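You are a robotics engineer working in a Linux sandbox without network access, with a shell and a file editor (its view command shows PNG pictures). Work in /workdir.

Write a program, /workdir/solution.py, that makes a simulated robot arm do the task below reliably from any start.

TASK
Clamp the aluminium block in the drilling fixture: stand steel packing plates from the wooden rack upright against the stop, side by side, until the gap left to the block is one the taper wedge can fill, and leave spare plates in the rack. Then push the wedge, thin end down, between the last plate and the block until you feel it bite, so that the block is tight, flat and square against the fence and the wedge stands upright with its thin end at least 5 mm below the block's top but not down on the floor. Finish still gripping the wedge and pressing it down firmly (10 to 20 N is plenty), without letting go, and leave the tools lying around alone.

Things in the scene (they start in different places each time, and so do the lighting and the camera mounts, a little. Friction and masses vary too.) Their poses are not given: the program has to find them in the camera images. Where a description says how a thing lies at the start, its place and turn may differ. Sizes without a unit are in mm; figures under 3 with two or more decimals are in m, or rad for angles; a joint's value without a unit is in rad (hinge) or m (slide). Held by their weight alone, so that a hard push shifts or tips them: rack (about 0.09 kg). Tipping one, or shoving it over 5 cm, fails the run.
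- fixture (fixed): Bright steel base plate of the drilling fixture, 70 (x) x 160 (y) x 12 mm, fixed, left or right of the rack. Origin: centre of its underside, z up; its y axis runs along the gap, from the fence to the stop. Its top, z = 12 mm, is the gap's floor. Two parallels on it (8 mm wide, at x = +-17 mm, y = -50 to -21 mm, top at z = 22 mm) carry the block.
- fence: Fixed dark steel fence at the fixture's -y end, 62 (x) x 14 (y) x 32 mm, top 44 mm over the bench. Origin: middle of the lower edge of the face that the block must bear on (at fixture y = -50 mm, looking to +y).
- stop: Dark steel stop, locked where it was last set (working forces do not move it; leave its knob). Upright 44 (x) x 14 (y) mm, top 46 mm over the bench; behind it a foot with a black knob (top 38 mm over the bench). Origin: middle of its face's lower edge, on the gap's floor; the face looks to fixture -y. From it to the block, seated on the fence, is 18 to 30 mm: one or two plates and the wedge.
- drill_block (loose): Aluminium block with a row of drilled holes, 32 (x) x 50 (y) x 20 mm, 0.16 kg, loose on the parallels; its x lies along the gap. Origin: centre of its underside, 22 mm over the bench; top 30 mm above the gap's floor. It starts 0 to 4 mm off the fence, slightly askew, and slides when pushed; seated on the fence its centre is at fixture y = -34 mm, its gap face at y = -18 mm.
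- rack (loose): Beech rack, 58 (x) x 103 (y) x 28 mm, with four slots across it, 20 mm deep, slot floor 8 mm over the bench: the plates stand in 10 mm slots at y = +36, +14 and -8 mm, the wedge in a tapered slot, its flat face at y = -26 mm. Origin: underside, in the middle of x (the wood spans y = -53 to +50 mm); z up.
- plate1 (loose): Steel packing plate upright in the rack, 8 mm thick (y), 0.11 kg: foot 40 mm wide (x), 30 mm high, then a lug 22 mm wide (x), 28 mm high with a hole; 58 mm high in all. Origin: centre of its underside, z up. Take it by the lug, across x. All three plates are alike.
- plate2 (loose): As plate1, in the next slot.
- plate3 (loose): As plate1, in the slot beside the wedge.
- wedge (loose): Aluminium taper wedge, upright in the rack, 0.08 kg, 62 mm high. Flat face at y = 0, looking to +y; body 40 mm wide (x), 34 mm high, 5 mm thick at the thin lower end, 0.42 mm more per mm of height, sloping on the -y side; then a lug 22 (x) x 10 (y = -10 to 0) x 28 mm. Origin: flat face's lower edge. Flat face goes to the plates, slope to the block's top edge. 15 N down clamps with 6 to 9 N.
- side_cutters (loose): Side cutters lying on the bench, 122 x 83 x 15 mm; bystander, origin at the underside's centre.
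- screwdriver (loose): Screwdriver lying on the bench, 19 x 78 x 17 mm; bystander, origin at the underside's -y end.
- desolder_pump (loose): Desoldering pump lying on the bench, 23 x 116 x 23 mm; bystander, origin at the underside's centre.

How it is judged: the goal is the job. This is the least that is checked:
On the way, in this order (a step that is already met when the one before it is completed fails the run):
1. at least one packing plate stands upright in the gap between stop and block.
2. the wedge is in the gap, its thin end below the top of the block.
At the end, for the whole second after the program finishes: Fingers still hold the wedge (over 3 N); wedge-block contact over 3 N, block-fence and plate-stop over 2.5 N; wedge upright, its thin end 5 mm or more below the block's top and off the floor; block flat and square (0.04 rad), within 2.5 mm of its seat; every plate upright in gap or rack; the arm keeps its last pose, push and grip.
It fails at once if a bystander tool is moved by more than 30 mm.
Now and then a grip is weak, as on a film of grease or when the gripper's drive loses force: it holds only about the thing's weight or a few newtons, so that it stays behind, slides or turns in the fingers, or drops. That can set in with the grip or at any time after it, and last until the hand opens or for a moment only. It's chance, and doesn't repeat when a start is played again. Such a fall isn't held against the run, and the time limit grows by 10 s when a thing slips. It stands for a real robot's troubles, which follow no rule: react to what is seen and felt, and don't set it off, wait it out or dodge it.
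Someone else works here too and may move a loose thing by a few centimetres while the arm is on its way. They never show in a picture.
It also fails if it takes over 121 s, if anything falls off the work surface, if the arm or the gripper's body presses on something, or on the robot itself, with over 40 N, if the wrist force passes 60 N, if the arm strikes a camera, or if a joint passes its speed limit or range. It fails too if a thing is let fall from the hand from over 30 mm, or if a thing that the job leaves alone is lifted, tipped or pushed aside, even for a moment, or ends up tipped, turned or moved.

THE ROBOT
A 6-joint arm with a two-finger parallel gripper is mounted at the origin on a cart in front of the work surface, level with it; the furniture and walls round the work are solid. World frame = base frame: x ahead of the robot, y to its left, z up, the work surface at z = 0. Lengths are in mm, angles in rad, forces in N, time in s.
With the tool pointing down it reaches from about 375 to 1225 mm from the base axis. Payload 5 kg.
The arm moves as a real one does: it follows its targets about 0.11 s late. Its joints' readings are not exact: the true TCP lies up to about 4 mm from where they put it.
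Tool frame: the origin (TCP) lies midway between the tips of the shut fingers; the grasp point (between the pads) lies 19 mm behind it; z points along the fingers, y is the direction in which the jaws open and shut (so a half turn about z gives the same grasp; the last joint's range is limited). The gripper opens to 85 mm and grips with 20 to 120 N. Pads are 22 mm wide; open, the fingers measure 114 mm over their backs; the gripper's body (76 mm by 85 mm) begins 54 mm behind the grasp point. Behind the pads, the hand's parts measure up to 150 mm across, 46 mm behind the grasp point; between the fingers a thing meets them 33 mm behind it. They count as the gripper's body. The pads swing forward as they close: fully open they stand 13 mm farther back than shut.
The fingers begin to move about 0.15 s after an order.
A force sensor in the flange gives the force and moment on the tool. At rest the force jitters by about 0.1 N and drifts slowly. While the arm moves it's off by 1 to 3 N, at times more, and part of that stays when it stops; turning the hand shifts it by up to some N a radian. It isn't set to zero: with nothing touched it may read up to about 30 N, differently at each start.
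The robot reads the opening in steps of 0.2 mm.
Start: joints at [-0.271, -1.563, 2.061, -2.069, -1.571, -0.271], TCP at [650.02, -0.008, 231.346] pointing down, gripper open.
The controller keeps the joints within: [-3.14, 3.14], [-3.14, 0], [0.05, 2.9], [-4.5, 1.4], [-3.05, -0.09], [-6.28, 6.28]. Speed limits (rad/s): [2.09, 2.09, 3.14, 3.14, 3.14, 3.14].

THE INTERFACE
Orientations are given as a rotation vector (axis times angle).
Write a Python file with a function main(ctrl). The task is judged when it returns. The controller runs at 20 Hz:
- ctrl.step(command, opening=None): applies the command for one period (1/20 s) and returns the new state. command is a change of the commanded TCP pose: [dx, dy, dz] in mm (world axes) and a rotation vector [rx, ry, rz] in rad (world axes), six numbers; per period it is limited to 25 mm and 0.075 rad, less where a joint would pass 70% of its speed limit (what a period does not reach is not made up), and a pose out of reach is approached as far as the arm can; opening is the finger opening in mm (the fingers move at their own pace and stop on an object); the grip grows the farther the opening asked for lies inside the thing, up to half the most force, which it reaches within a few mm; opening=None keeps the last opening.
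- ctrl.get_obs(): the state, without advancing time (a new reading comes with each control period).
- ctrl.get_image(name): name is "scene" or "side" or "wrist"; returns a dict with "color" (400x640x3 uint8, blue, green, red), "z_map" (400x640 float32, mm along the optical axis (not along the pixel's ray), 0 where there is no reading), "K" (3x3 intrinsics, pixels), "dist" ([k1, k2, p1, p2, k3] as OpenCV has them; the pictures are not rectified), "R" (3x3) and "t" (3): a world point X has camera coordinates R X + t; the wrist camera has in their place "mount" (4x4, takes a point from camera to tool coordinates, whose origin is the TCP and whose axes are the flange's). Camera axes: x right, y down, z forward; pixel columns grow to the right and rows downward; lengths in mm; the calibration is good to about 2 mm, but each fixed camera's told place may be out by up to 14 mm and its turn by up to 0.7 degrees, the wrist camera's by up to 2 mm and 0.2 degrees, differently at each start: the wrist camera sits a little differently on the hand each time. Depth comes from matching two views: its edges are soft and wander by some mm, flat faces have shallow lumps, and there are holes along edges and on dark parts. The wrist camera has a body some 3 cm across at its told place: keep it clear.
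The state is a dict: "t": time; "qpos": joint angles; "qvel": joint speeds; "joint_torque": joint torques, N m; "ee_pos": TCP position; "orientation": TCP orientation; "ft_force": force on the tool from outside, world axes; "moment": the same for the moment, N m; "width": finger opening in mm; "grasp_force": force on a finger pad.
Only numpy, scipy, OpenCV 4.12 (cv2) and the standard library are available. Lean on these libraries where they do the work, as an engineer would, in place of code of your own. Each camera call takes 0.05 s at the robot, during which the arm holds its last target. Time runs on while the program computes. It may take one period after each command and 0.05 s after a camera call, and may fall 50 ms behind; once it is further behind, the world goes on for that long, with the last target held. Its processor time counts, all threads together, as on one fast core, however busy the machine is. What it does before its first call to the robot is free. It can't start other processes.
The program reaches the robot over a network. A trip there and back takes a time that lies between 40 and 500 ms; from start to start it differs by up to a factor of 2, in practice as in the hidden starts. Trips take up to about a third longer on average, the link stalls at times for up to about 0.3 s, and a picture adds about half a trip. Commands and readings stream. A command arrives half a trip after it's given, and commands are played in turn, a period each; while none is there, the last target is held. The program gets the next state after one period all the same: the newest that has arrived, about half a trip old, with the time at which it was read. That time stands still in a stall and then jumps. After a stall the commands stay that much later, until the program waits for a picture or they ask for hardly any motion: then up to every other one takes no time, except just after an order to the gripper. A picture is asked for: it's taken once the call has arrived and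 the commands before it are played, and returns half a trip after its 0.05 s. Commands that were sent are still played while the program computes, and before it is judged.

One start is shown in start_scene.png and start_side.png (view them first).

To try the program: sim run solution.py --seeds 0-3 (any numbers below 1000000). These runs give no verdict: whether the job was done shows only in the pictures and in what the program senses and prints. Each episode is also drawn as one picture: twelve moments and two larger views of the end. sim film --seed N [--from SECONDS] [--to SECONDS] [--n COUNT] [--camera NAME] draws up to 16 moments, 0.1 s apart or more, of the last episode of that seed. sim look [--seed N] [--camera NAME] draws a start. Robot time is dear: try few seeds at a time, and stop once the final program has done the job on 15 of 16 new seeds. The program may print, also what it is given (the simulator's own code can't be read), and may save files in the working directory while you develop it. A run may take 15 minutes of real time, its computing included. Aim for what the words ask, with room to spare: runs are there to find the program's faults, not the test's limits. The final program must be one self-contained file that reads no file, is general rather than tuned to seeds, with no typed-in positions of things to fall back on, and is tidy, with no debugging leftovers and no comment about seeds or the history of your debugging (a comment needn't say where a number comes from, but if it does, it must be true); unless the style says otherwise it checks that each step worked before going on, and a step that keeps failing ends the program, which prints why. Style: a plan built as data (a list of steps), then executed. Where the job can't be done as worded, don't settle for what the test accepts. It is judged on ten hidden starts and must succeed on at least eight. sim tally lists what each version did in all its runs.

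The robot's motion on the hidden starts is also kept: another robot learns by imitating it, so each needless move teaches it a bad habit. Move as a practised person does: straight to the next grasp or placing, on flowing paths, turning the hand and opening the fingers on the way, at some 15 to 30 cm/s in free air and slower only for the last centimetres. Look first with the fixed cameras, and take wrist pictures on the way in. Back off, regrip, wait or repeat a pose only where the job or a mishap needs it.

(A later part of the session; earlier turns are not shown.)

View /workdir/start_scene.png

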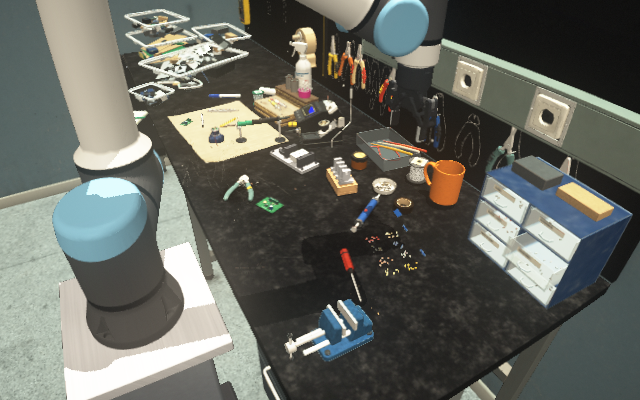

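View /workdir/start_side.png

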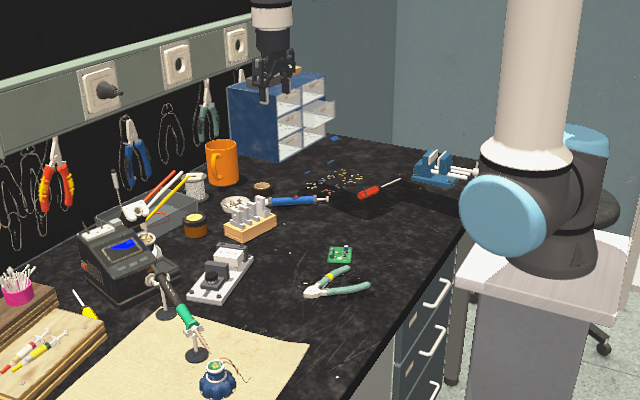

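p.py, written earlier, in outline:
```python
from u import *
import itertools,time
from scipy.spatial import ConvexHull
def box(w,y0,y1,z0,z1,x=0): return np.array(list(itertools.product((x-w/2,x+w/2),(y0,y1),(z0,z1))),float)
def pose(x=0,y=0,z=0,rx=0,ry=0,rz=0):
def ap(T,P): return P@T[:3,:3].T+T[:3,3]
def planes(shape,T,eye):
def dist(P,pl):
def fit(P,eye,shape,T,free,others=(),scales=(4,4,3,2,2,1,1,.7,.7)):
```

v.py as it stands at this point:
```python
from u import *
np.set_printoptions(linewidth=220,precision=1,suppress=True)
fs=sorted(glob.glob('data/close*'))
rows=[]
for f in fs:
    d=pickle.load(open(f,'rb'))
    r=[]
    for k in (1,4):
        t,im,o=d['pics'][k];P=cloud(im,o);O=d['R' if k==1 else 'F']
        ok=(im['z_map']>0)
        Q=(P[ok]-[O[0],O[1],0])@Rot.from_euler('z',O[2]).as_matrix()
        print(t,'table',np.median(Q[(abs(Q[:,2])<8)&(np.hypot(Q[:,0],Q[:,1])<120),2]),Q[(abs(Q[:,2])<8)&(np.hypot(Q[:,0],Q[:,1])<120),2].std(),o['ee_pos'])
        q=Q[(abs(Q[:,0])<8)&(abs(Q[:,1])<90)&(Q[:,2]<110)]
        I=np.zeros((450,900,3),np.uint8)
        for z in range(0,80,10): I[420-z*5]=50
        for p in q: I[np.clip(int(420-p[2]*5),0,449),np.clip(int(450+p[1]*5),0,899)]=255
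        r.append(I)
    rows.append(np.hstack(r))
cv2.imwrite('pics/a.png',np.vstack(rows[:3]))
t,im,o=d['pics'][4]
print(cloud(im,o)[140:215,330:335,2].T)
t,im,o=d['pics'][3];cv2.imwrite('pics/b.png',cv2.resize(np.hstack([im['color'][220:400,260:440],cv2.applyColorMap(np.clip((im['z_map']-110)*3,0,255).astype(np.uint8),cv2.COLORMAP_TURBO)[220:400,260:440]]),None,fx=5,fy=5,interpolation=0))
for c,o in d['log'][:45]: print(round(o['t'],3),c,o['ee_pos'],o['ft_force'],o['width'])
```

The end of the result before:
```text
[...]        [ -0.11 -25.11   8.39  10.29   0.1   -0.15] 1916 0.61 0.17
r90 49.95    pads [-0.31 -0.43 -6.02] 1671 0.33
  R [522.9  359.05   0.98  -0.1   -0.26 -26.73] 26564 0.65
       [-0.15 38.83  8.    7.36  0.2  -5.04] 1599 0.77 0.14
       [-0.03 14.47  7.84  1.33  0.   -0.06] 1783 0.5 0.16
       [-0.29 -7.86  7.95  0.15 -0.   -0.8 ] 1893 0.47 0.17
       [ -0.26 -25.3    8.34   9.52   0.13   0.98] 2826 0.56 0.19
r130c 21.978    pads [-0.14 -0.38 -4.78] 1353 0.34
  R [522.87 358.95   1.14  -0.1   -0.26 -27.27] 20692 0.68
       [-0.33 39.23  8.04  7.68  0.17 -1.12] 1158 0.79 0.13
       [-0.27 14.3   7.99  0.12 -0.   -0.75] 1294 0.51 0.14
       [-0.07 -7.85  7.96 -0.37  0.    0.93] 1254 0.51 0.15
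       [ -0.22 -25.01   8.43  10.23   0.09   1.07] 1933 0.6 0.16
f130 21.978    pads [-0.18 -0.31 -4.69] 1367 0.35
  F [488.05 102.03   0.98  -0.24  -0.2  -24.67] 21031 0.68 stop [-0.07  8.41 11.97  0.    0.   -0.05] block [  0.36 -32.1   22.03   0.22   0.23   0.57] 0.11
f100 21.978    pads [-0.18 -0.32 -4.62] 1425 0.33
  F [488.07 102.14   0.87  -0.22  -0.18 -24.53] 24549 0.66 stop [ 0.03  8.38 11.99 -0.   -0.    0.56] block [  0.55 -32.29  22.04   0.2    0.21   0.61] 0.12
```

```bash
cd /workdir; cat > v.py <<'E'
from p import *
f=sorted(glob.glob('data/close*'))[1];d=pickle.load(open(f,'rb'))
tag,im,o=d['pics'][1];A=cloud(im,o);T=pose(544.46,323.25,1.89,-.0011,-.0068,.1347)
Q=ap(inv(T),A[im['z_map']>0]);Q=Q[(abs(Q[:,0])<30)&(Q[:,1]>-15)&(Q[:,1]<70)&(Q[:,2]<75)&(Q[:,2]>5)]
I=np.zeros((800,1800,3),np.uint8)
for p in Q:
    c=(255,255,255) if abs(p[0])<5 else (0,255,0) if abs(p[0])<10 else (0,0,255) if abs(p[0])<19 else (255,0,0)
    cv2.circle(I,(int(200+p[1]*10),int(780-p[2]*10)),1,c)
    if abs(p[1]+12)<1.2: cv2.circle(I,(int(1400+p[0]*10),int(780-p[2]*10)),1,c)
for y in(36,14,-8): cv2.rectangle(I,(200+y*10-40,780-660),(200+y*10+40,780-80),(0,255,255))
cv2.imwrite('pics/a.png',I)
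E
python3 v.py
```

View /workdir/pics/a.png

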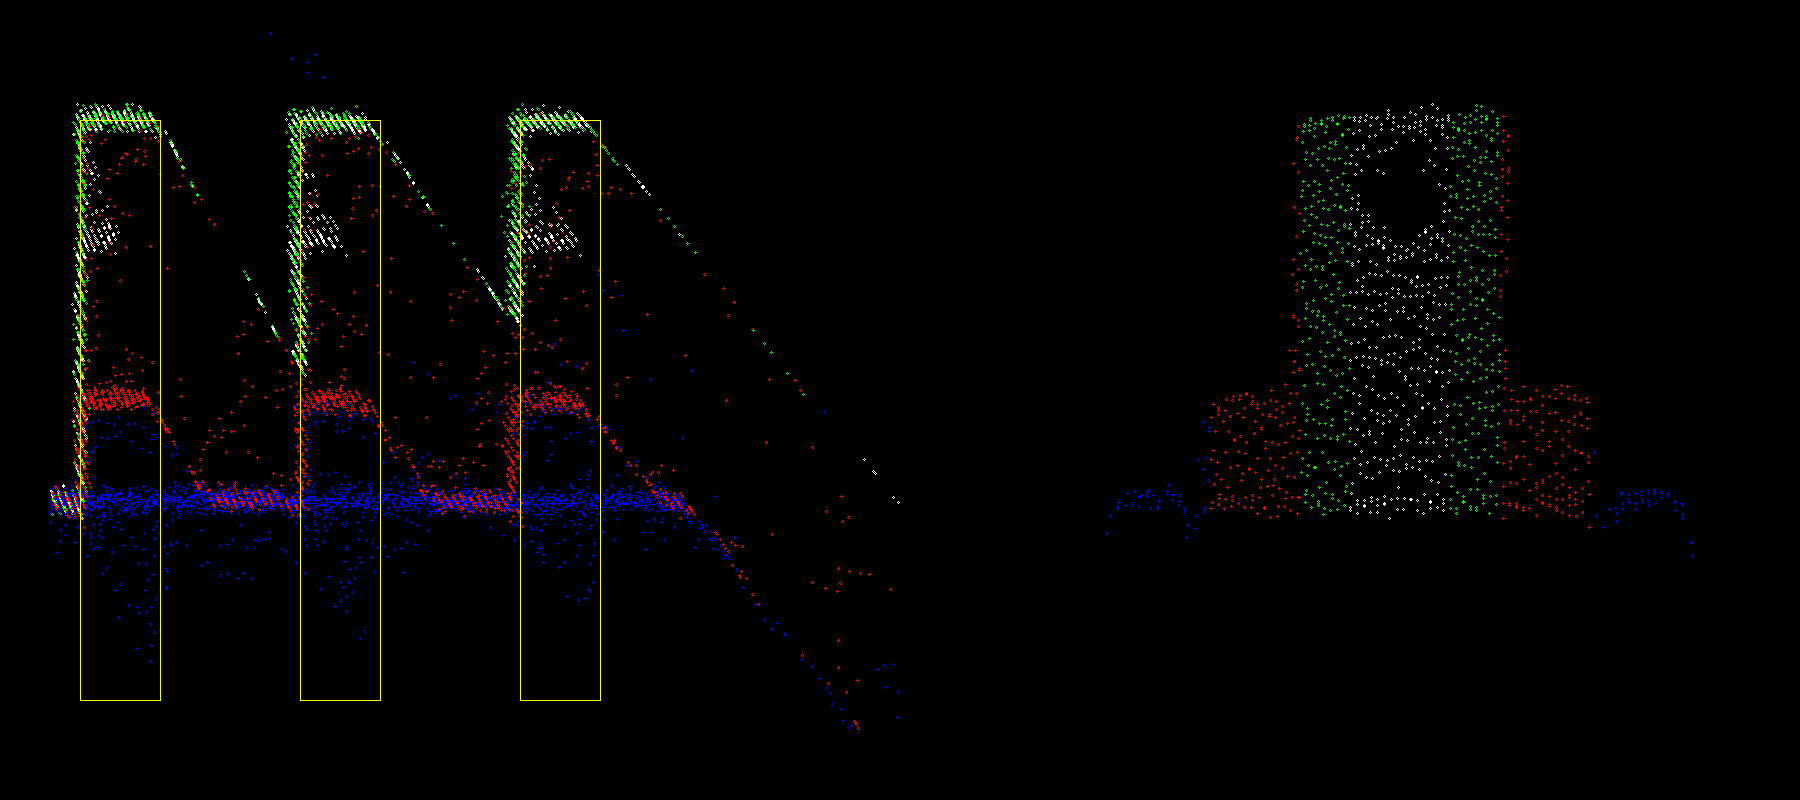

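```bash
cd /workdir; cat > solution.py <<'E'
"""Clamp the block in the drilling fixture with packing plates and a taper wedge.

Lengths are in mm, angles in rad, forces in N; poses are 4x4 matrices.
"""
import itertools
from collections import namedtuple

import cv2
import numpy as np
from numpy.linalg import inv, norm
from scipy import fft
from scipy.spatial import ConvexHull
from scipy.spatial.transform import Rotation


class Mishap(Exception):
    """A step did not have the effect it should have had."""


# ---------------------------------------------------------------- geometry

def pose(x=0.0, y=0.0, z=0.0, rx=0.0, ry=0.0, rz=0.0):
    T = np.eye(4)
    T[:3, :3] = Rotation.from_rotvec([rx, ry, rz]).as_matrix()
    T[:3, 3] = x, y, z
    return T


def apply(T, points):
    return np.asarray(points) @ T[:3, :3].T + T[:3, 3]


def turn(T):
    return Rotation.from_matrix(T[:3, :3]).as_rotvec()


def heading(T):
    return np.arctan2(T[1, 0], T[0, 0])


def lean(T):
    return np.arccos(np.clip(T[2, 2], -1, 1))


def raised(T, height):
    """The same pose at another height over the bench."""
    return pose(z=height - T[2, 3]) @ T


def box(width, y0, y1, z0, z1):
    return np.array(list(itertools.product((-width / 2, width / 2), (y0, y1), (z0, z1))), float)


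# Shapes are lists of convex solids, each given by its corners.
BENCH = [box(600, -300, 300, -10, 0)]
FIXTURE = [box(70, -80, 80, 0, 12), box(62, -64, -50, 12, 44)]
BLOCK = [box(50, -16, 16, 0, 20)]
STOP = [box(44, 0, 14, 0, 34)]
RACK = [box(58, -53, 50, 0, 28)]
PLATE = [box(40, -4, 4, 0, 30), box(22, -4, 4, 30, 58)]
WEDGE = [np.array([(x, y, z) for x in (-20, 20)
                   for y, z in ((0, 0), (-5, 0), (0, 34), (-19.3, 34))], float),
         box(22, -10, 0, 34, 62)]

FLOOR_Z, BLOCK_TOP_Z, SEAT_Y = 12.0, 42.0, -18.0      # in the fixture's frame
PLATE_THICKNESS, LUG_WIDTH = 8.0, 22.0
WEDGE_TIP, WEDGE_TAPER = 5.0, 0.42
# The wedge fills 7.1 to 17.6 mm; of that range, one plate more or less leaves equal room here.
WIDEST_FOR_WEDGE = 16.35

# slot: pose in the rack; grip: where the TCP goes, in the part's frame; hole: height of the lug's hole.
# A part that goes beside a plate is gripped off centre, so that the pads clear that plate's lug.
Part = namedtuple("Part", "name shape slot grip hole")
FIRST_PLATE = Part("plate3", PLATE, pose(0, -8, 8), (0, 0, 38), 49.5)
SECOND_PLATE = Part("plate2", PLATE, pose(0, 14, 8), (0, -8.5, 38), 49.5)
SPARE_PLATE = Part("plate1", PLATE, pose(0, 36, 8), None, 49.5)
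TAPER_WEDGE = Part("wedge", WEDGE, pose(0, -26, 8), (0, -12.5, 37), None)
PARTS = (FIRST_PLATE, SECOND_PLATE, SPARE_PLATE, TAPER_WEDGE)

# The hand in an upright part's frame: pointing down, jaws across x, camera on the -y side.
HAND = np.array([[0, -1, 0, 0], [-1, 0, 0, 0], [0, 0, -1, 0], [0, 0, 0, 1]], float)

OPEN, SHUT = 44.0, 14.0
LOOK_Z, CARRY_Z = 95.0, 130.0      # TCP heights over the rack and with a part in hand
PRESS_FORCE, SIDE_FORCE = 16.0, 1.5
PERIOD = 0.05


# -------------------------------------------------------------- perception

def placed(bodies):
    """One shape from a list of (shape, pose)."""
    return [apply(T, solid) for shape, T in bodies for solid in shape]


def nearest_face(points, faces):
    """Signed distance and normal to a union of convex solids given by their face planes."""
    distance, normal = np.full(len(points), np.inf), np.zeros((len(points), 3))
    for planes in faces:
        to_planes = points @ planes[:, :3].T + planes[:, 3]
        face = to_planes.argmax(1)
        d = to_planes[np.arange(len(points)), face]
        nearer = d < distance
        distance[nearer], normal[nearer] = d[nearer], planes[face[nearer], :3]
    return distance, normal


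def hull_planes(corners):
    planes = ConvexHull(corners).equations
    return planes[np.unique(planes.round(4), axis=0, return_index=True)[1]]


def depth_points(image):
    """Camera coordinates of every pixel."""
    z = image["z_map"]
    pixels = np.mgrid[:z.shape[0], :z.shape[1]][::-1].reshape(2, -1).T.astype(np.float32)
    rays = cv2.undistortPoints(pixels[:, None], np.asarray(image["K"]), np.asarray(image["dist"]))
    return np.dstack([rays.reshape(*z.shape, 2) * z[..., None], z])


def levelled(points):
    """The points over the work area, with heights taken from the bench as it is seen."""
    points = points[Finder.covers(points) & (abs(points[:, 2]) < 100)]
    some = points[::7]
    A, plane = np.c_[some[:, :2], np.ones(len(some))], np.array([0, 0, np.median(some[:, 2])])
    for tolerance in (12, 6, 4):
        on = abs(some[:, 2] - A @ plane) < tolerance
        plane = np.linalg.lstsq(A[on], some[on, 2], rcond=None)[0]
    points[:, 2] -= points[:, :2] @ plane[:2] + plane[2]
    return points


class Finder:
    """Finds a shape standing on the bench by correlating voxel grids, for every heading."""
    CELL, SIZE = np.array([4.0, 4.0, 8.0]), (128, 300, 11)
    CORNER = np.array([330.0, -600.0, 0.0])
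    HEADINGS = np.radians(np.arange(-180, 180, 7.5))
    REACH = 26

    @classmethod
    def covers(cls, points):
        cell = (points[:, :2] - cls.CORNER[:2]) / cls.CELL[:2]
        return ((cell >= 0) & (cell < np.subtract(cls.SIZE[:2], 1))).all(1)

    def __init__(self, shape):
        span = np.arange(-self.REACH, self.REACH + 1)
        cells = np.stack(np.meshgrid(span, span, np.arange(self.SIZE[2]), indexing="ij"), -1).reshape(-1, 3)
        faces = [hull_planes(solid) for solid in shape]
        spectra = []
        for angle in self.HEADINGS:
            points = apply(pose(rz=-angle), cells * self.CELL)
            surface = abs(nearest_face(points, faces)[0])
            outline = nearest_face(points * [1, 1, 0] + [0, 0, 6], faces[:1])[0]
            vote = np.where(cells[:, 2] > 0, np.clip(1.5 - surface / 3.5, -1, 1),
                            0.3 * (outline > 3) - 1.0 * (outline < -3))
            grid = np.zeros(self.SIZE, np.float32)
            grid[tuple(cells.T)] = vote * (outline < 12)
            spectra.append(fft.rfft2(grid, axes=(0, 1)).conj())
        self.spectra = np.array(spectra)

    def find(self, points, near=None):
        """The best pose and its score; with `near`, only poses close to that one are tried."""
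        cells = np.rint((points - self.CORNER) / self.CELL).astype(int)
        grid = np.zeros(self.SIZE, np.float32)
        grid[tuple(cells[((cells >= 0) & (cells < self.SIZE)).all(1)].T)] = 1
        tried = np.arange(len(self.HEADINGS))
        if near is not None:
            tried = tried[np.cos(self.HEADINGS - heading(near)) > np.cos(0.6)]
        score = fft.irfft2(np.einsum("axyz,xyz->axy", self.spectra[tried], fft.rfft2(grid, axes=(0, 1))),
                           self.SIZE[:2])
        x, y = (self.CORNER[k] + self.CELL[k] * np.arange(self.SIZE[k]) for k in (0, 1))
        if near is not None:
            score *= np.hypot(x[:, None] - near[0, 3], y - near[1, 3]) < 90
        a, i, j = np.unravel_index(score.argmax(), score.shape)
        return pose(x[i], y[j], rz=self.HEADINGS[tried[a]]), score[a, i, j]


class View:
    """Depth points seen from one eye, to which shapes are fitted.

    A solid is compared together with the space it hides from the eye, so that
    both its visible faces and its outline pull on the fit.
    """
    AXES = ("x", "y", "z", "rx", "ry", "rz")
    ROUGH, FINE = (6, 6, 4, 4, 3, 2), (2, 2, 1.4, 1, 1, 0.7, 0.7)

    def __init__(self, points, eye):
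        self.points, self.eye = points, eye

    def around(self, T, half_x, half_y, stride=1):
        local = apply(inv(T), self.points)
        return View(self.points[(abs(local[:, 0]) < half_x) & (abs(local[:, 1]) < half_y)][::stride], self.eye)

    def distance(self, points, shape):
        hulls = [hull_planes(np.r_[solid, self.eye + 4 * (solid - self.eye)]) for solid in shape]
        return nearest_face(points, [h[h[:, :3] @ self.eye + h[:, 3] > -1e-3] for h in hulls])

    def fit(self, shape, T, free, others=(), scales=FINE, hole=None):
        """Robust point-to-plane fit of the `free` axes of pose T; `others` is the rest of the scene."""
        axes = [self.AXES.index(axis) for axis in free.split()]
        points = self.points[self.distance(self.points, placed([(shape, T)]))[0] < 3 * scales[0]]
        to_others = self.distance(points, placed(others))[0]
        for scale in scales:
            d, normal = self.distance(points, placed([(shape, T)]))
            local = apply(inv(T), points)
            use = (abs(d) < 3 * scale) & (d < to_others) & (to_others > -2 * scale)
            if hole:
                use &= np.hypot(local[:, 0], local[:, 2] - hole) > 6
            if use.sum() < 30:
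                break
            normal = normal[use] @ T[:3, :3]
            weight = 1 - (d[use] / (3 * scale)) ** 2
            jacobian = np.c_[normal, np.cross(local[use], normal)][:, axes]
            change = np.zeros(6)
            change[axes] = np.linalg.lstsq(jacobian * weight[:, None], d[use] * weight, rcond=1e-4)[0]
            T = T @ pose(*change)
        return T

    def agreement(self, shape, T, others=()):
        """The share of the pixels in which the shape should show that do lie on it."""
        solids = placed([(shape, T)])
        rays = self.points - self.eye
        rays /= norm(rays, axis=1, keepdims=True)
        covered = self.distance(self.eye + 450 * rays, solids)[0] < -1.5
        points = self.points[covered]
        d = self.distance(points, solids)[0]
        shown = (d < 1.5) | (self.distance(points, placed(others))[0] > 3)
        return (abs(d[shown]) < 1.5).sum() / max(shown.sum(), 100)


# ------------------------------------------------------------------ motion

class Arm:
    """The controller, with a record of the commanded pose and smooth moves."""
    ACCELERATION, TURN_RATE = 1400.0, 1.4

    def __init__(self, ctrl):
        self.ctrl = ctrl
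        self.state = ctrl.get_obs()
        self.target = self.measured()
        self.opening = None

    def measured(self):
        return pose(*self.state["ee_pos"], *self.state["orientation"])

    def step(self, target=None):
        target = self.target if target is None else target
        command = np.r_[target[:3, 3] - self.target[:3, 3], turn(target @ inv(self.target))]
        self.state = self.ctrl.step(command, self.opening)
        self.target = target

    def wait(self, seconds, until=lambda: False):
        for _ in range(round(seconds / PERIOD)):
            if until():
                return True
            self.step()
        return until()

    def move(self, *legs, stop_if=lambda: False):
        """Run through legs (pose, top speed, share of the leg after which the next one sets in).

        The legs are overlapping minimum-jerk strokes. Returns False if `stop_if` cut the move short.
        """
        start = last = self.target
        strokes, begin, end = [], 0.0, 0.0
        for goal, speed, handover in legs:
            shift, spin = goal[:3, 3] - last[:3, 3], turn(goal @ inv(last))
            duration = max(1.875 * norm(shift) / speed, 1.875 * norm(spin) / self.TURN_RATE,
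                           np.sqrt(5.8 * norm(shift) / self.ACCELERATION), 0.15)
            strokes.append((begin, duration, shift, spin))
            last, end, begin = goal, max(end, begin + duration), begin + handover * duration
        clock, pace = 0.0, 1.0
        while clock < end and pace > 0:
            if pace < 1 or stop_if():
                pace -= 0.34
            clock += PERIOD * max(pace, 0)
            position, rotation = start[:3, 3], Rotation.from_matrix(start[:3, :3])
            for begin, duration, shift, spin in strokes:
                u = np.clip((clock - begin) / duration, 0, 1)
                share = u ** 3 * (10 - 15 * u + 6 * u * u)
                position, rotation = position + share * shift, Rotation.from_rotvec(share * spin) * rotation
            self.step(pose(*position, *rotation.as_rotvec()))
        return pace == 1

    def arrived(self, tolerance=0.3):
        return norm(self.state["ee_pos"] - self.target[:3, 3]) < tolerance

    def force(self):
        return np.array(self.state["ft_force"])

    def holding(self):
        return abs(self.state["width"] - LUG_WIDTH) < 3

    def picture(self, camera):
        image = self.ctrl.get_image(camera)
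        self.state = self.ctrl.get_obs()
        return image


# ----------------------------------------------------------------- the job

class Job:
    def __init__(self, ctrl):
        self.rack_finder = Finder(RACK + placed([(part.shape, part.slot) for part in PARTS]))
        self.fixture_finder = Finder(FIXTURE + placed([(BLOCK, pose(0, -32, 22)), (STOP, pose(0, 6, FLOOR_Z))]))
        self.arm = Arm(ctrl)
        self.rack = self.fixture = None      # world poses
        self.stop_y = self.block = None      # in the fixture's frame
        self.in_rack = {part.name: (part.shape, part.slot) for part in PARTS}
        self.in_gap = {}                     # name: (shape, pose in the fixture's frame)
        self.in_hand = None                  # pose of the held part in the tool frame
        self.camera_shift = None

    # Looking

    def survey(self):
        image = self.arm.picture("side")
        points = levelled((depth_points(image)[image["z_map"] > 0] - image["t"]) @ np.asarray(image["R"]))
        (self.rack, a), (self.fixture, b) = self.rack_finder.find(points), self.fixture_finder.find(points)
        print("survey", self.rack[:2, 3], heading(self.rack), a, self.fixture[:2, 3], heading(self.fixture), b)

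    def look(self):
        """A wrist view in world coordinates, without the hand."""
        arm = self.arm
        arm.wait(0.2)
        image = arm.picture("wrist")
        mount, valid = np.asarray(image["mount"]), image["z_map"] > 0
        points, eye = apply(mount, depth_points(image)), mount[:3, 3]
        half = arm.state["width"] / 2
        if self.camera_shift is None:
            on_pads = valid & (abs(points[..., 2] + 20) < 12) & (abs(points[..., 1]) < half + 6.5)
            pads = [box(22, half, half + 7, -60, 0), box(22, -half - 7, -half, -60, 0)]
            self.camera_shift = View(points[on_pads], eye).fit(pads, pose(), "x y")[:3, 3]
            print("shift", self.camera_shift)
        points, eye = points - self.camera_shift, eye - self.camera_shift
        hand = valid & (points[..., 2] < 2) & ((abs(points[..., 1]) > half - 0.5) | (points[..., 2] < -35))
        valid &= cv2.dilate(hand.astype(np.uint8), np.ones((5, 5), np.uint8)) == 0
        tool = arm.measured()
        return View(apply(tool, points[valid]), apply(tool, eye))

    def see_rack(self, part):
        view = self.look()
        guess, _ = self.rack_finder.find(view.points[::3], near=self.rack)
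        contents = list(self.in_rack.values())
        self.rack = view.around(guess, 55, 80, 5).fit(RACK + BENCH + placed(contents), guess, "x y z rz",
                                                      scales=View.ROUGH + (1.4, 1))
        view = view.around(self.rack, 45, 80)
        others = [(RACK + BENCH, self.rack)] + [(shape, self.rack @ T) for name, (shape, T)
                                               in self.in_rack.items() if name != part.name]
        found = view.fit(part.shape, self.rack @ part.slot, "x y z rx", others, (3, 3) + View.FINE, part.hole)
        rel = inv(self.rack) @ found
        print(part.name, "rack", self.rack[:3, 3].round(1), round(heading(self.rack), 3), rel[:3, 3].round(2), turn(rel).round(3), view.agreement(part.shape, found, others))
        return found

    def see_fixture(self, part):
        view = self.look()
        tool = self.arm.measured()
        held = tool @ self.in_hand
        low = View(view.points[view.points[:, 2] < 76], view.eye)
        if self.block is None:
            self.fixture, _ = self.fixture_finder.find(low.points[::3], near=self.fixture)
            self.block, self.stop_y = pose(0, -32, 22), 6.0
            self.fixture = low.around(self.fixture, 55, 95, 5).fit(
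                FIXTURE + BENCH + placed([(BLOCK, self.block)]), self.fixture, "x y z rz",
                [(part.shape, held)], View.ROUGH)
        low = low.around(self.fixture, 50, 90)

        def scene(without):
            bodies = {"fixture": (FIXTURE + BENCH, pose()), "block": (BLOCK, self.block),
                      "stop": (STOP, pose(0, self.stop_y, FLOOR_Z)), **self.in_gap}
            return [(part.shape, held)] + [(shape, self.fixture @ T) for name, (shape, T)
                                           in bodies.items() if name != without]

        high = View(view.points[view.points[:, 2] > 76], view.eye)
        held = high.fit(part.shape, held, "y z rx", scales=(4, 4, 3) + View.FINE, hole=part.hole)
        print(" in hand change", (inv(tool @ self.in_hand) @ held)[:3, 3].round(2), turn(inv(tool @ self.in_hand) @ held).round(3), high.agreement(part.shape, held))
        self.in_hand = inv(tool) @ held
        self.block = inv(self.fixture) @ low.fit(BLOCK, self.fixture @ self.block, "x y rz", scene("block"))
        self.fixture = low.around(self.fixture, 50, 90, 2).fit(
            FIXTURE + BENCH, self.fixture, "x y z rx ry rz", scene("fixture"), View.FINE[3:])
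        self.block = inv(self.fixture) @ low.fit(BLOCK, self.fixture @ self.block, "x y rz", scene("block"), View.FINE[3:])
        if not self.in_gap:
            stop = low.fit(STOP, self.fixture @ pose(0, self.stop_y, FLOOR_Z), "y", scene("stop"), (4, 4) + View.FINE)
            self.stop_y = (inv(self.fixture) @ stop)[1, 3]
        else:
            name = list(self.in_gap)[-1]
            T = low.fit(PLATE, self.fixture @ self.in_gap[name][1], "x y rx", scene(name), hole=49.5)
            self.in_gap[name] = PLATE, inv(self.fixture) @ T
            print(" ", name, self.in_gap[name][1][:3, 3].round(2), turn(self.in_gap[name][1]).round(3), low.agreement(PLATE, T, scene(name)))
        print(" fixture", self.fixture[:3, 3].round(2), turn(self.fixture).round(3), "stop", round(self.stop_y, 2), "block", self.block[:3, 3].round(2), round(heading(self.block), 3), low.agreement(FIXTURE, self.fixture, scene("fixture")[1:]))

    # The gap, in the fixture's frame

    def packing_y(self):
        """The face that the next part goes against."""
        if not self.in_gap:
            return self.stop_y
        return apply(list(self.in_gap.values())[-1][1], [0, -PLATE_THICKNESS / 2, 25])[1]

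    def block_y(self):
        """The block's corner that reaches farthest into the gap."""
        return apply(self.block, [[-20, 16, 0], [20, 16, 0]])[:, 1].max()

    def plates_needed(self):
        return 1 if self.stop_y - SEAT_Y - PLATE_THICKNESS <= WIDEST_FOR_WEDGE else 2

    def tool_for(self, y, z):
        """The tool pose that stands the held part upright at this place in the gap."""
        return self.fixture @ pose(0, y, z) @ inv(self.in_hand)

    # Steps

    def take(self, part):
        arm = self.arm
        hover = raised(pose(*self.rack[:3, 3], rz=heading(self.rack)) @ part.slot @ pose(*part.grip) @ HAND, LOOK_Z)
        arm.opening = OPEN
        if arm.target[2, 3] < LOOK_Z - 5:
            arm.move((raised(arm.target, LOOK_Z), 200, 0.6), (hover, 320, 1))
        else:
            arm.move((hover, 320, 1))
        found = self.see_rack(part)
        grip = found @ pose(*part.grip) @ HAND
        above = grip @ pose(z=grip[2, 3] - arm.target[2, 3])
        arm.move((above, 150, 0.5), (grip, 110, 1))
        arm.opening = SHUT
        arm.wait(1.5, lambda: arm.holding() and arm.state["grasp_force"] > 30)
        print(" grip", arm.state["t"], arm.state["width"], arm.state["grasp_force"])
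        self.in_hand = inv(grip) @ found
        del self.in_rack[part.name]

    def carry(self, part):
        arm = self.arm
        y = 0 if self.stop_y is None else self.packing_y() - 6
        level = pose(*self.fixture[:3, 3], rz=heading(self.fixture))
        hover = raised(level @ pose(y=y) @ inv(self.in_hand), CARRY_Z)
        arm.move((raised(arm.target, CARRY_Z), 220, 0.6), (hover, 320, 1))
        self.see_fixture(part)

    def stand(self, part):
        arm = self.arm
        home = self.packing_y() - PLATE_THICKNESS / 2
        room = self.packing_y() - self.block_y() - PLATE_THICKNESS
        y = home - min(room / 2, 2.5)
        height = (inv(self.fixture) @ arm.target @ self.in_hand)[2, 3]
        arm.move((self.tool_for(y, height), 150, 0.5), (self.tool_for(y, FLOOR_Z + 2), 130, 0.8),
                 (self.tool_for(home - 0.8, FLOOR_Z + 2), 30, 1))
        arm.wait(0.6)
        print(" probe", arm.state["t"])
        for a, b in (((home - 0.8, 14), (1, 0)), ((home - 0.3, 14), (0, -1))):
            arm.move((self.tool_for(*a), 20, 1))
            arm.wait(0.7)
            zero = arm.force()
            for k in range(1, 14):
                arm.move((self.tool_for(*(np.array(a) + 0.3 * k * np.array(b))), 20, 1))
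                arm.wait(0.55)
                f = (arm.force() - zero) @ self.fixture[:3, :3]
                print("  ", b, round(0.3 * k, 1), f.round(1), (arm.state["ee_pos"] - arm.target[:3, 3]).round(2))
                if norm(f) > 12:
                    break
        arm.move((self.tool_for(home - 0.1, FLOOR_Z + 0.3), 20, 1))
        arm.opening = OPEN
        arm.wait(0.3)
        self.in_gap[part.name] = PLATE, pose(0, home, FLOOR_Z)

    def drive(self, part):
        arm = self.arm
        home = self.packing_y()
        room = home - self.block_y() - WEDGE_TIP
        y = home - min(room / 2, 2.0)
        bite = BLOCK_TOP_Z - (home - SEAT_Y - WEDGE_TIP) / WEDGE_TAPER
        height = (inv(self.fixture) @ arm.target @ self.in_hand)[2, 3]
        arm.move((self.tool_for(y, height), 150, 0.5), (self.tool_for(y, BLOCK_TOP_Z - 1), 130, 0.8),
                 (self.tool_for(home - 0.3, bite + 3), 40, 1))
        arm.wait(0.7)
        zero = arm.force()
        y, z = home - 0.3, bite + 3
        print(" bite", bite, room)
        for k in range(25):
            z -= 0.4
            arm.move((self.tool_for(y, z), 20, 1))
            arm.wait(0.55)
            f = (arm.force() - zero) @ self.fixture[:3, :3]
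            print("  ", round(y - home, 2), round(z - bite, 1), f.round(1), (arm.state["ee_pos"] - arm.target[:3, 3]).round(2))
            if f[2] > 16:
                break
        for dy in (0.2, 0.2, -0.2, -0.2, -0.2, -0.2, 0.2, 0.2):
            y += dy
            arm.move((self.tool_for(y, z), 20, 1))
            arm.wait(0.55)
            f = (arm.force() - zero) @ self.fixture[:3, :3]
            print("  ", round(y - home, 2), round(z - bite, 1), f.round(1), (arm.state["ee_pos"] - arm.target[:3, 3]).round(2))


def main(ctrl):
    job = Job(ctrl)
    job.survey()
    job.take(FIRST_PLATE); job.carry(FIRST_PLATE); job.stand(FIRST_PLATE)
    if job.plates_needed() == 2:
        job.take(SECOND_PLATE); job.carry(SECOND_PLATE); job.stand(SECOND_PLATE)
    job.take(TAPER_WEDGE); job.carry(TAPER_WEDGE); job.drive(TAPER_WEDGE)
E
cat > mkdev.sh <<'E'
#!/bin/bash
# dev.py = solution + recorder
cat solution.py - > dev.py <<'X'

import pickle,time,traceback
_main=main
class _Rec:
    def __init__(s,c): s.c=c;s.log=[];s.pics=[]
    def step(s,cmd,op=None):
        o=s.c.step(cmd,op);s.log.append((np.array(cmd),op,o));return o
    def get_obs(s): return s.c.get_obs()
    def get_image(s,n):
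        im=s.c.get_image(n);s.pics.append((n,im,s.c.get_obs(),len(s.log)));return im
def main(ctrl):
    r=_Rec(ctrl)
    try: _main(r)
    except Exception: print(traceback.format_exc())
    f='data/run_%d.pkl'%(time.time()*1000%1e9);print(f)
    pickle.dump(dict(log=r.log,pics=r.pics),open(f,'wb'))
X
E
chmod +x mkdev.sh; ./mkdev.sh; sim run dev.py --seeds 0-1
```

```text
seed 0: ran (84.63 s, 0.72 s of it while the program computed)
  peaks (forces smoothed over 0.04 s; joint_speed as a share of its limit): {'wrist_N': 14.39, 'joint_speed': 0.55}
  printed:
    survey [542. 328.] 0.1308996938995747 443.95792 [526.  60.] -0.26179938779914946 300.66974
    shift [0.39177337 0.01784883 0.        ]
    plate3 rack [544.2 323.4   1.9] 0.137 [-0.14 -7.66  8.06] [ 0.002 -0.     0.   ] 0.9716763005780347
     grip 5.1 20.202 60.80775260925293
     in hand change [ 0.    0.2  -0.64] [ 0.012 -0.    -0.   ] 0.9605221267112385
     fixture [526.08  53.91   1.99] [-0.002 -0.006 -0.293] stop 11.28 block [  2.55 -32.73  22.  ] -0.029 0.9012218649517685
     probe 9.7333
       (1, 0) 0.3 [-0.4 -0.3 -0.5] [-0.08  0.01 -0.07]
       (1, 0) 0.6 [-0.   0.  -0.4] [-0.08  0.01 -0.07]
       (1, 0) 0.9 [ 0.1 -0.7 -0.4] [-0.09 -0.03 -0.06]
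       (1, 0) 1.2 [-0.1 -3.6  0.3] [-0.12 -0.16 -0.07]
       (1, 0) 1.5 [-0.9 -6.1  0.8] [-0.15 -0.3  -0.07]
       (1, 0) 1.8 [-1.  -8.9  1.1] [-0.19 -0.44 -0.08]
       (1, 0) 2.1 [ -1.  -11.8   1.5] [-0.22 -0.58 -0.08]
       (1, 0) 2.4 [ -0.9 -14.1   1.7] [-0.25 -0.71 -0.08]
       (0, -1) 0.3 [-0.3 -0.2 -0.3] [-0.08  0.02 -0.06]
       (0, -1) 0.6 [-0.1 -0.4 -0. ] [-0.09  0.02 -0.06]
       (0, -1) 0.9 [ 0.1 -0.5  0.1] [-0.08  0.02 -0.06]
       (0, -1) 1.2 [ 0.  -0.2  0.3] [-0.08  0.02 -0.06]
       (0, -1) 1.5 [ 0.3 -0.1  0.2] [-0.09  0.02 -0.06]
       (0, -1) 1.8 [ 0.4 -0.1  0.4] [-0.08  0.02 -0.06]
       (0, -1) 2.1 [0.4 0.  0.6] [-0.09  0.02 -0.06]
       (0, -1) 2.4 [ 0.1 -0.   0.6] [-0.09  0.02 -0.06]
       (0, -1) 2.7 [-0.8  0.1  4.4] [ 0.11 -0.02  0.11]
       (0, -1) 3.0 [-1.6 -0.1  8.9] [ 0.34 -0.07  0.33]
       (0, -1) 3.3 [-3.1 -0.2 14. ] [ 0.59 -0.12  0.56]
    plate2 rack [544.3 323.5   1.9] 0.136 [-0.07 14.59  7.96] [ 0.005 -0.    -0.   ] 0.9570135746606335
     grip 29.8 20.202 58.7142151594162
     in hand change [ 0.   -0.32 -0.52] [0.003 0.    0.   ] 0.9442259563818377
      plate3 [ 0.29  6.64 12.  ] [-0.004  0.     0.   ] 0.9698651863600317
     fixture [525.95  53.81   1.93] [-0.003 -0.006 -0.293] stop 11.28 block [  2.82 -32.88  22.  ] -0.024 0.9066909421939008
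     probe 34.5917
       (1, 0) 0.3 [ 0.1 -0.1  0.3] [-0.08  0.01 -0.07]
       (1, 0) 0.6 [-0.1 -0.2  0.1] [-0.08  0.01 -0.07]
       (1, 0) 0.9 [ 0.2 -0.2  0.3] [-0.08  0.01 -0.06]
       (1, 0) 1.2 [ 0.1 -0.6 -0.1] [-0.08  0.01 -0.06]
       (1, 0) 1.5 [ 0.2 -2.9  0.4] [-0.1  -0.11 -0.06]
       (1, 0) 1.8 [-0.1 -5.2  0.8] [-0.12 -0.25 -0.05]
       (1, 0) 2.1 [-0.4 -7.9  1.4] [-0.14 -0.38 -0.04]
       (1, 0) 2.4 [ -0.9 -10.5   2.1] [-0.15 -0.52 -0.03]
       (1, 0) 2.7 [ -1.4 -12.8   2.5] [-0.17 -0.66 -0.02]
       (0, -1) 0.3 [ 0.2  0.1 -0. ] [-0.09  0.02 -0.06]
       (0, -1) 0.6 [ 0.2 -0.1 -0.1] [-0.08  0.02 -0.06]
       (0, -1) 0.9 [-0.1 -0.2 -0.1] [-0.08  0.02 -0.06]
       (0, -1) 1.2 [ 0.  -0.3 -0. ] [-0.09  0.02 -0.06]
       (0, -1) 1.5 [-0.1 -0.3 -0.1] [-0.09  0.02 -0.06]
       (0, -1) 1.8 [-0.1 -0.2 -0. ] [-0.08  0.02 -0.06]
       (0, -1) 2.1 [ 0.1 -0.1 -0.3] [-0.08  0.02 -0.06]
       (0, -1) 2.4 [-0.2 -0.4  0.2] [-0.08  0.02 -0.06]
       (0, -1) 2.7 [-0.9 -0.3  4.2] [ 0.11 -0.03  0.12]
       (0, -1) 3.0 [-1.6 -0.5  8.9] [ 0.35 -0.08  0.33]
       (0, -1) 3.3 [-2.5 -0.4 13.9] [ 0.61 -0.14  0.56]
    wedge rack [544.4 323.3   1.8] 0.134 [ -0.18 -25.31   8.23] [ 0.082 -0.    -0.   ] 0.977116704805492
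     grip 55.0833 20.646 59.50573682785034
     in hand change [-0. -0.  0.] [-0. -0. -0.] 0.0
      plate2 [ 1.00e-02 -1.61e+00  1.20e+01] [-0.001  0.    -0.   ] 0.9741435035552682
     fixture [525.92  53.95   1.91] [-0.003 -0.006 -0.293] stop 11.28 block [  2.52 -33.26  22.  ] -0.032 0.8634138880391558
     bite 24.322290191052108 6.04792463335588
       -0.3 2.6 [-0.1 -0.1 -0.3] [-0.    0.    0.01]
       -0.3 2.2 [ 0.4 -0.4 -0.6] [-0.01 -0.    0.  ]
       -0.3 1.8 [ 0.3  0.1 -0.3] [-0.01 -0.    0.01]
       -0.3 1.4 [-0.1 -0.1 -0.2] [-0.01  0.    0.  ]
       -0.3 1.0 [ 0.1  0.2 -0.2] [-0.01  0.    0.  ]
       -0.3 0.6 [ 0.2  0.1 -0.2] [-0.01  0.    0.01]
       -0.3 0.2 [ 0.2 -0.  -0.1] [-0.01 -0.    0.01]
       -0.3 -0.2 [ 0.1  0.1 -0.1] [-0.01  0.    0.01]
       -0.3 -0.6 [ 0.2 -0.2 -0.1] [-0.01  0.    0.03]
       -0.3 -1.0 [ 0.4 -0.1 -0.3] [-0.01  0.    0.  ]
       -0.3 -1.4 [ 0.3 -0.1  0.1] [-0.01  0.    0.  ]
       -0.3 -1.8 [ 0.1 -0.  -0.1] [-0.    0.    0.01]
       -0.3 -2.2 [-0.4  0.1 -0. ] [-0.01 -0.    0.01]
       -0.3 -2.6 [ 0.1 -0.2 -0.5] [-0.01  0.    0.  ]
       -0.3 -3.0 [-0.1 -0.5 -0.2] [-0.01 -0.    0.01]
       -0.3 -3.4 [-0.  -0.7 -0.4] [-0.01  0.    0.  ]
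       -0.3 -3.8 [ 0.1 -0.4 -0.5] [-0.01  0.    0.  ]
       -0.3 -4.2 [ 0.1 -0.2 -0.5] [-0.01  0.    0.01]
       -0.3 -4.6 [ 0.2 -0.2 -0.5] [-0.01  0.    0.  ]
       -0.3 -5.0 [ 0.1  0.  -0.2] [-0.01  0.    0.  ]
       -0.3 -5.4 [-0.3 -0.1  0.1] [-0.01  0.    0.01]
       -0.3 -5.8 [-0.2  0.1 -0.2] [-0.01  0.    0.  ]
       -0.3 -6.2 [-0.2  0.2 -0.1] [-0.01  0.    0.01]
       -0.3 -6.6 [-0.3  0.  -0.2] [-0.01  0.    0.01]
       -0.3 -7.0 [-0.   0.1 -0.1] [-0.01  0.    0.01]
       -0.1 -7.0 [-0.2  0.1 -0.2] [-0.01 -0.    0.  ]
       0.1 -7.0 [-0.3  0.1 -0.2] [-0.01 -0.    0.  ]
       -0.1 -7.0 [-0.3  0.1 -0. ] [0.03 0.05 0.  ]
       -0.3 -7.0 [-0.1  0.1 -0.2] [-0.  0.  0.]
       -0.5 -7.0 [-0.2  0.1 -0.4] [0. 0. 0.]
       -0.7 -7.0 [-0.2  0.1 -0.2] [0.   0.01 0.  ]
       -0.5 -7.0 [-0.1  0.1 -0.2] [-0. -0.  0.]
       -0.3 -7.0 [ 0.2  0.1 -0.2] [-0.01 -0.    0.  ]
    data/run_223876895.pkl
seed 1: ran (49.83 s, 0.62 s of it while the program computed)
  peaks (forces smoothed over 0.04 s; joint_speed as a share of its limit): {'wrist_N': 17.77, 'joint_speed': 0.5}
  printed:
    survey [462. 164.] -0.1308996938995747 416.3514 [442. 364.] 0.26179938779914946 458.6395
    shift [ 0.39533493 -1.93491102  0.        ]
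    plate3 rack [465.3 170.5   0.9] -0.054 [ 0.11 -7.34  8.05] [0.003 0.    0.   ] 0.9641387419165197
     grip 5.0417 20.424 58.439932465553284
     in hand change [ 0.    0.13 -0.5 ] [ 0.016 -0.    -0.   ] 0.9555915721231767
     fixture [446.04 369.83   1.18] [-0.001 -0.004  0.268] stop 1.13 block [  2.22 -31.28  22.  ] 0.017 0.8847876447876448
     probe 9.25
       (1, 0) 0.3 [ 0.   0.1 -0.2] [-0.08 -0.03 -0.07]
       (1, 0) 0.6 [ 0.1 -1.  -0.1] [-0.07 -0.07 -0.07]
       (1, 0) 0.9 [-0.1 -3.8  0.3] [-0.02 -0.21 -0.07]
       (1, 0) 1.2 [-0.4 -6.4  1.4] [ 0.03 -0.36 -0.08]
       (1, 0) 1.5 [-0.5 -9.1  2.2] [ 0.08 -0.5  -0.08]
       (1, 0) 1.8 [ -0.7 -11.8   2.7] [ 0.13 -0.64 -0.09]
       (0, -1) 0.3 [-0.4  0.1  0.1] [-0.06 -0.07 -0.07]
       (0, -1) 0.6 [-0.6 -0.1  0.3] [-0.06 -0.07 -0.07]
       (0, -1) 0.9 [-0.4 -0.1  0.3] [-0.06 -0.07 -0.07]
       (0, -1) 1.2 [-0.4  0.2  0.1] [-0.06 -0.07 -0.07]
       (0, -1) 1.5 [-0.4 -0.   0.5] [-0.06 -0.07 -0.07]
       (0, -1) 1.8 [-0.5 -0.1  0.4] [-0.06 -0.08 -0.07]
       (0, -1) 2.1 [-0.6 -0.6  0.3] [-0.06 -0.08 -0.07]
       (0, -1) 2.4 [-2.  -1.6  5.3] [ 0.09 -0.04  0.11]
       (0, -1) 2.7 [-3.3 -2.  10.6] [0.3  0.03 0.33]
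       (0, -1) 3.0 [-4.8 -2.7 15.8] [0.51 0.1  0.57]
    wedge rack [465.2 170.2   0.8] -0.056 [  0.09 -25.59   8.27] [0.071 0.    0.   ] 0.9664429530201343
     grip 26.525 20.646 59.477636218070984
     in hand change [-0.    0.68 -0.33] [ 0.024 -0.    -0.   ] 0.943327239488117
      plate3 [-0.  -3.8 12. ] [-0.004 -0.    -0.   ] 0.9621962196219622
     fixture [446.1  369.84   1.13] [-0.001 -0.004  0.268] stop 1.13 block [  2.31 -31.2   22.  ] 0.019 0.891316320910593
     bite 29.3816805473314 2.1184143727506575
       -0.3 2.6 [-0.  -0.2  0.4] [-0.04 -0.   -0.03]
       -0.3 2.2 [-0.2 -0.1  0.1] [-0.04 -0.   -0.03]
       -0.3 1.8 [-0.2 -0.3  0.2] [-0.04 -0.   -0.03]
       -0.3 1.4 [-0.6 -0.5  0.3] [-0.04 -0.   -0.03]
       -0.3 1.0 [-0.3 -0.7  0.1] [-0.04 -0.   -0.03]
       -0.3 0.6 [-0.3 -0.9  0.1] [-0.04 -0.   -0.03]
       -0.3 0.2 [-0.7 -0.7  0.1] [-0.04 -0.   -0.03]
       -0.3 -0.2 [-0.8 -0.5  0.4] [-0.04  0.   -0.02]
       -0.3 -0.6 [-0.9 -0.2  0.7] [-0.02  0.05  0.01]
       -0.3 -1.0 [-0.7  0.7  1.2] [0.01 0.11 0.05]
       -0.3 -1.4 [-0.4  1.1  1.7] [0.03 0.17 0.09]
       -0.3 -1.8 [-0.2  2.2  2.5] [0.06 0.23 0.13]
       -0.3 -2.2 [-0.4  3.1  3.5] [0.1  0.3  0.19]
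       -0.3 -2.6 [-1.7  3.8  6. ] [0.18 0.37 0.3 ]
       -0.3 -3.0 [-2.3  4.4  9.4] [0.27 0.45 0.44]
       -0.3 -3.4 [-3.6  4.7 12.7] [0.38 0.53 0.57]
       -0.3 -3.8 [-5.1  5.3 16.6] [0.48 0.6  0.73]
       -0.1 -3.8 [-4.6  3.6 15.8] [0.52 0.51 0.71]
       0.1 -3.8 [-4.7  1.3 16.2] [0.55 0.4  0.71]
       -0.1 -3.8 [-3.8  2.8 14.8] [0.55 0.48 0.71]
       -0.3 -3.8 [-3.2  5.2 14.1] [0.52 0.58 0.7 ]
       -0.5 -3.8 [-3.1  7.1 13.2] [0.48 0.68 0.69]
       -0.7 -3.8 [-2.8  8.7 12.7] [0.46 0.77 0.7 ]
       -0.5 -3.8 [-3.7  7.4 13.5] [0.45 0.71 0.69]
       -0.3 -3.8 [-3.8  5.6 14.5] [0.48 0.62 0.7 ]
    data/run_223827164.pkl
seed 0 drawn, picture: /workdir/pics/film_12_0.png
seed 1 drawn, picture: /workdir/pics/film_12_1.png
2 run
```

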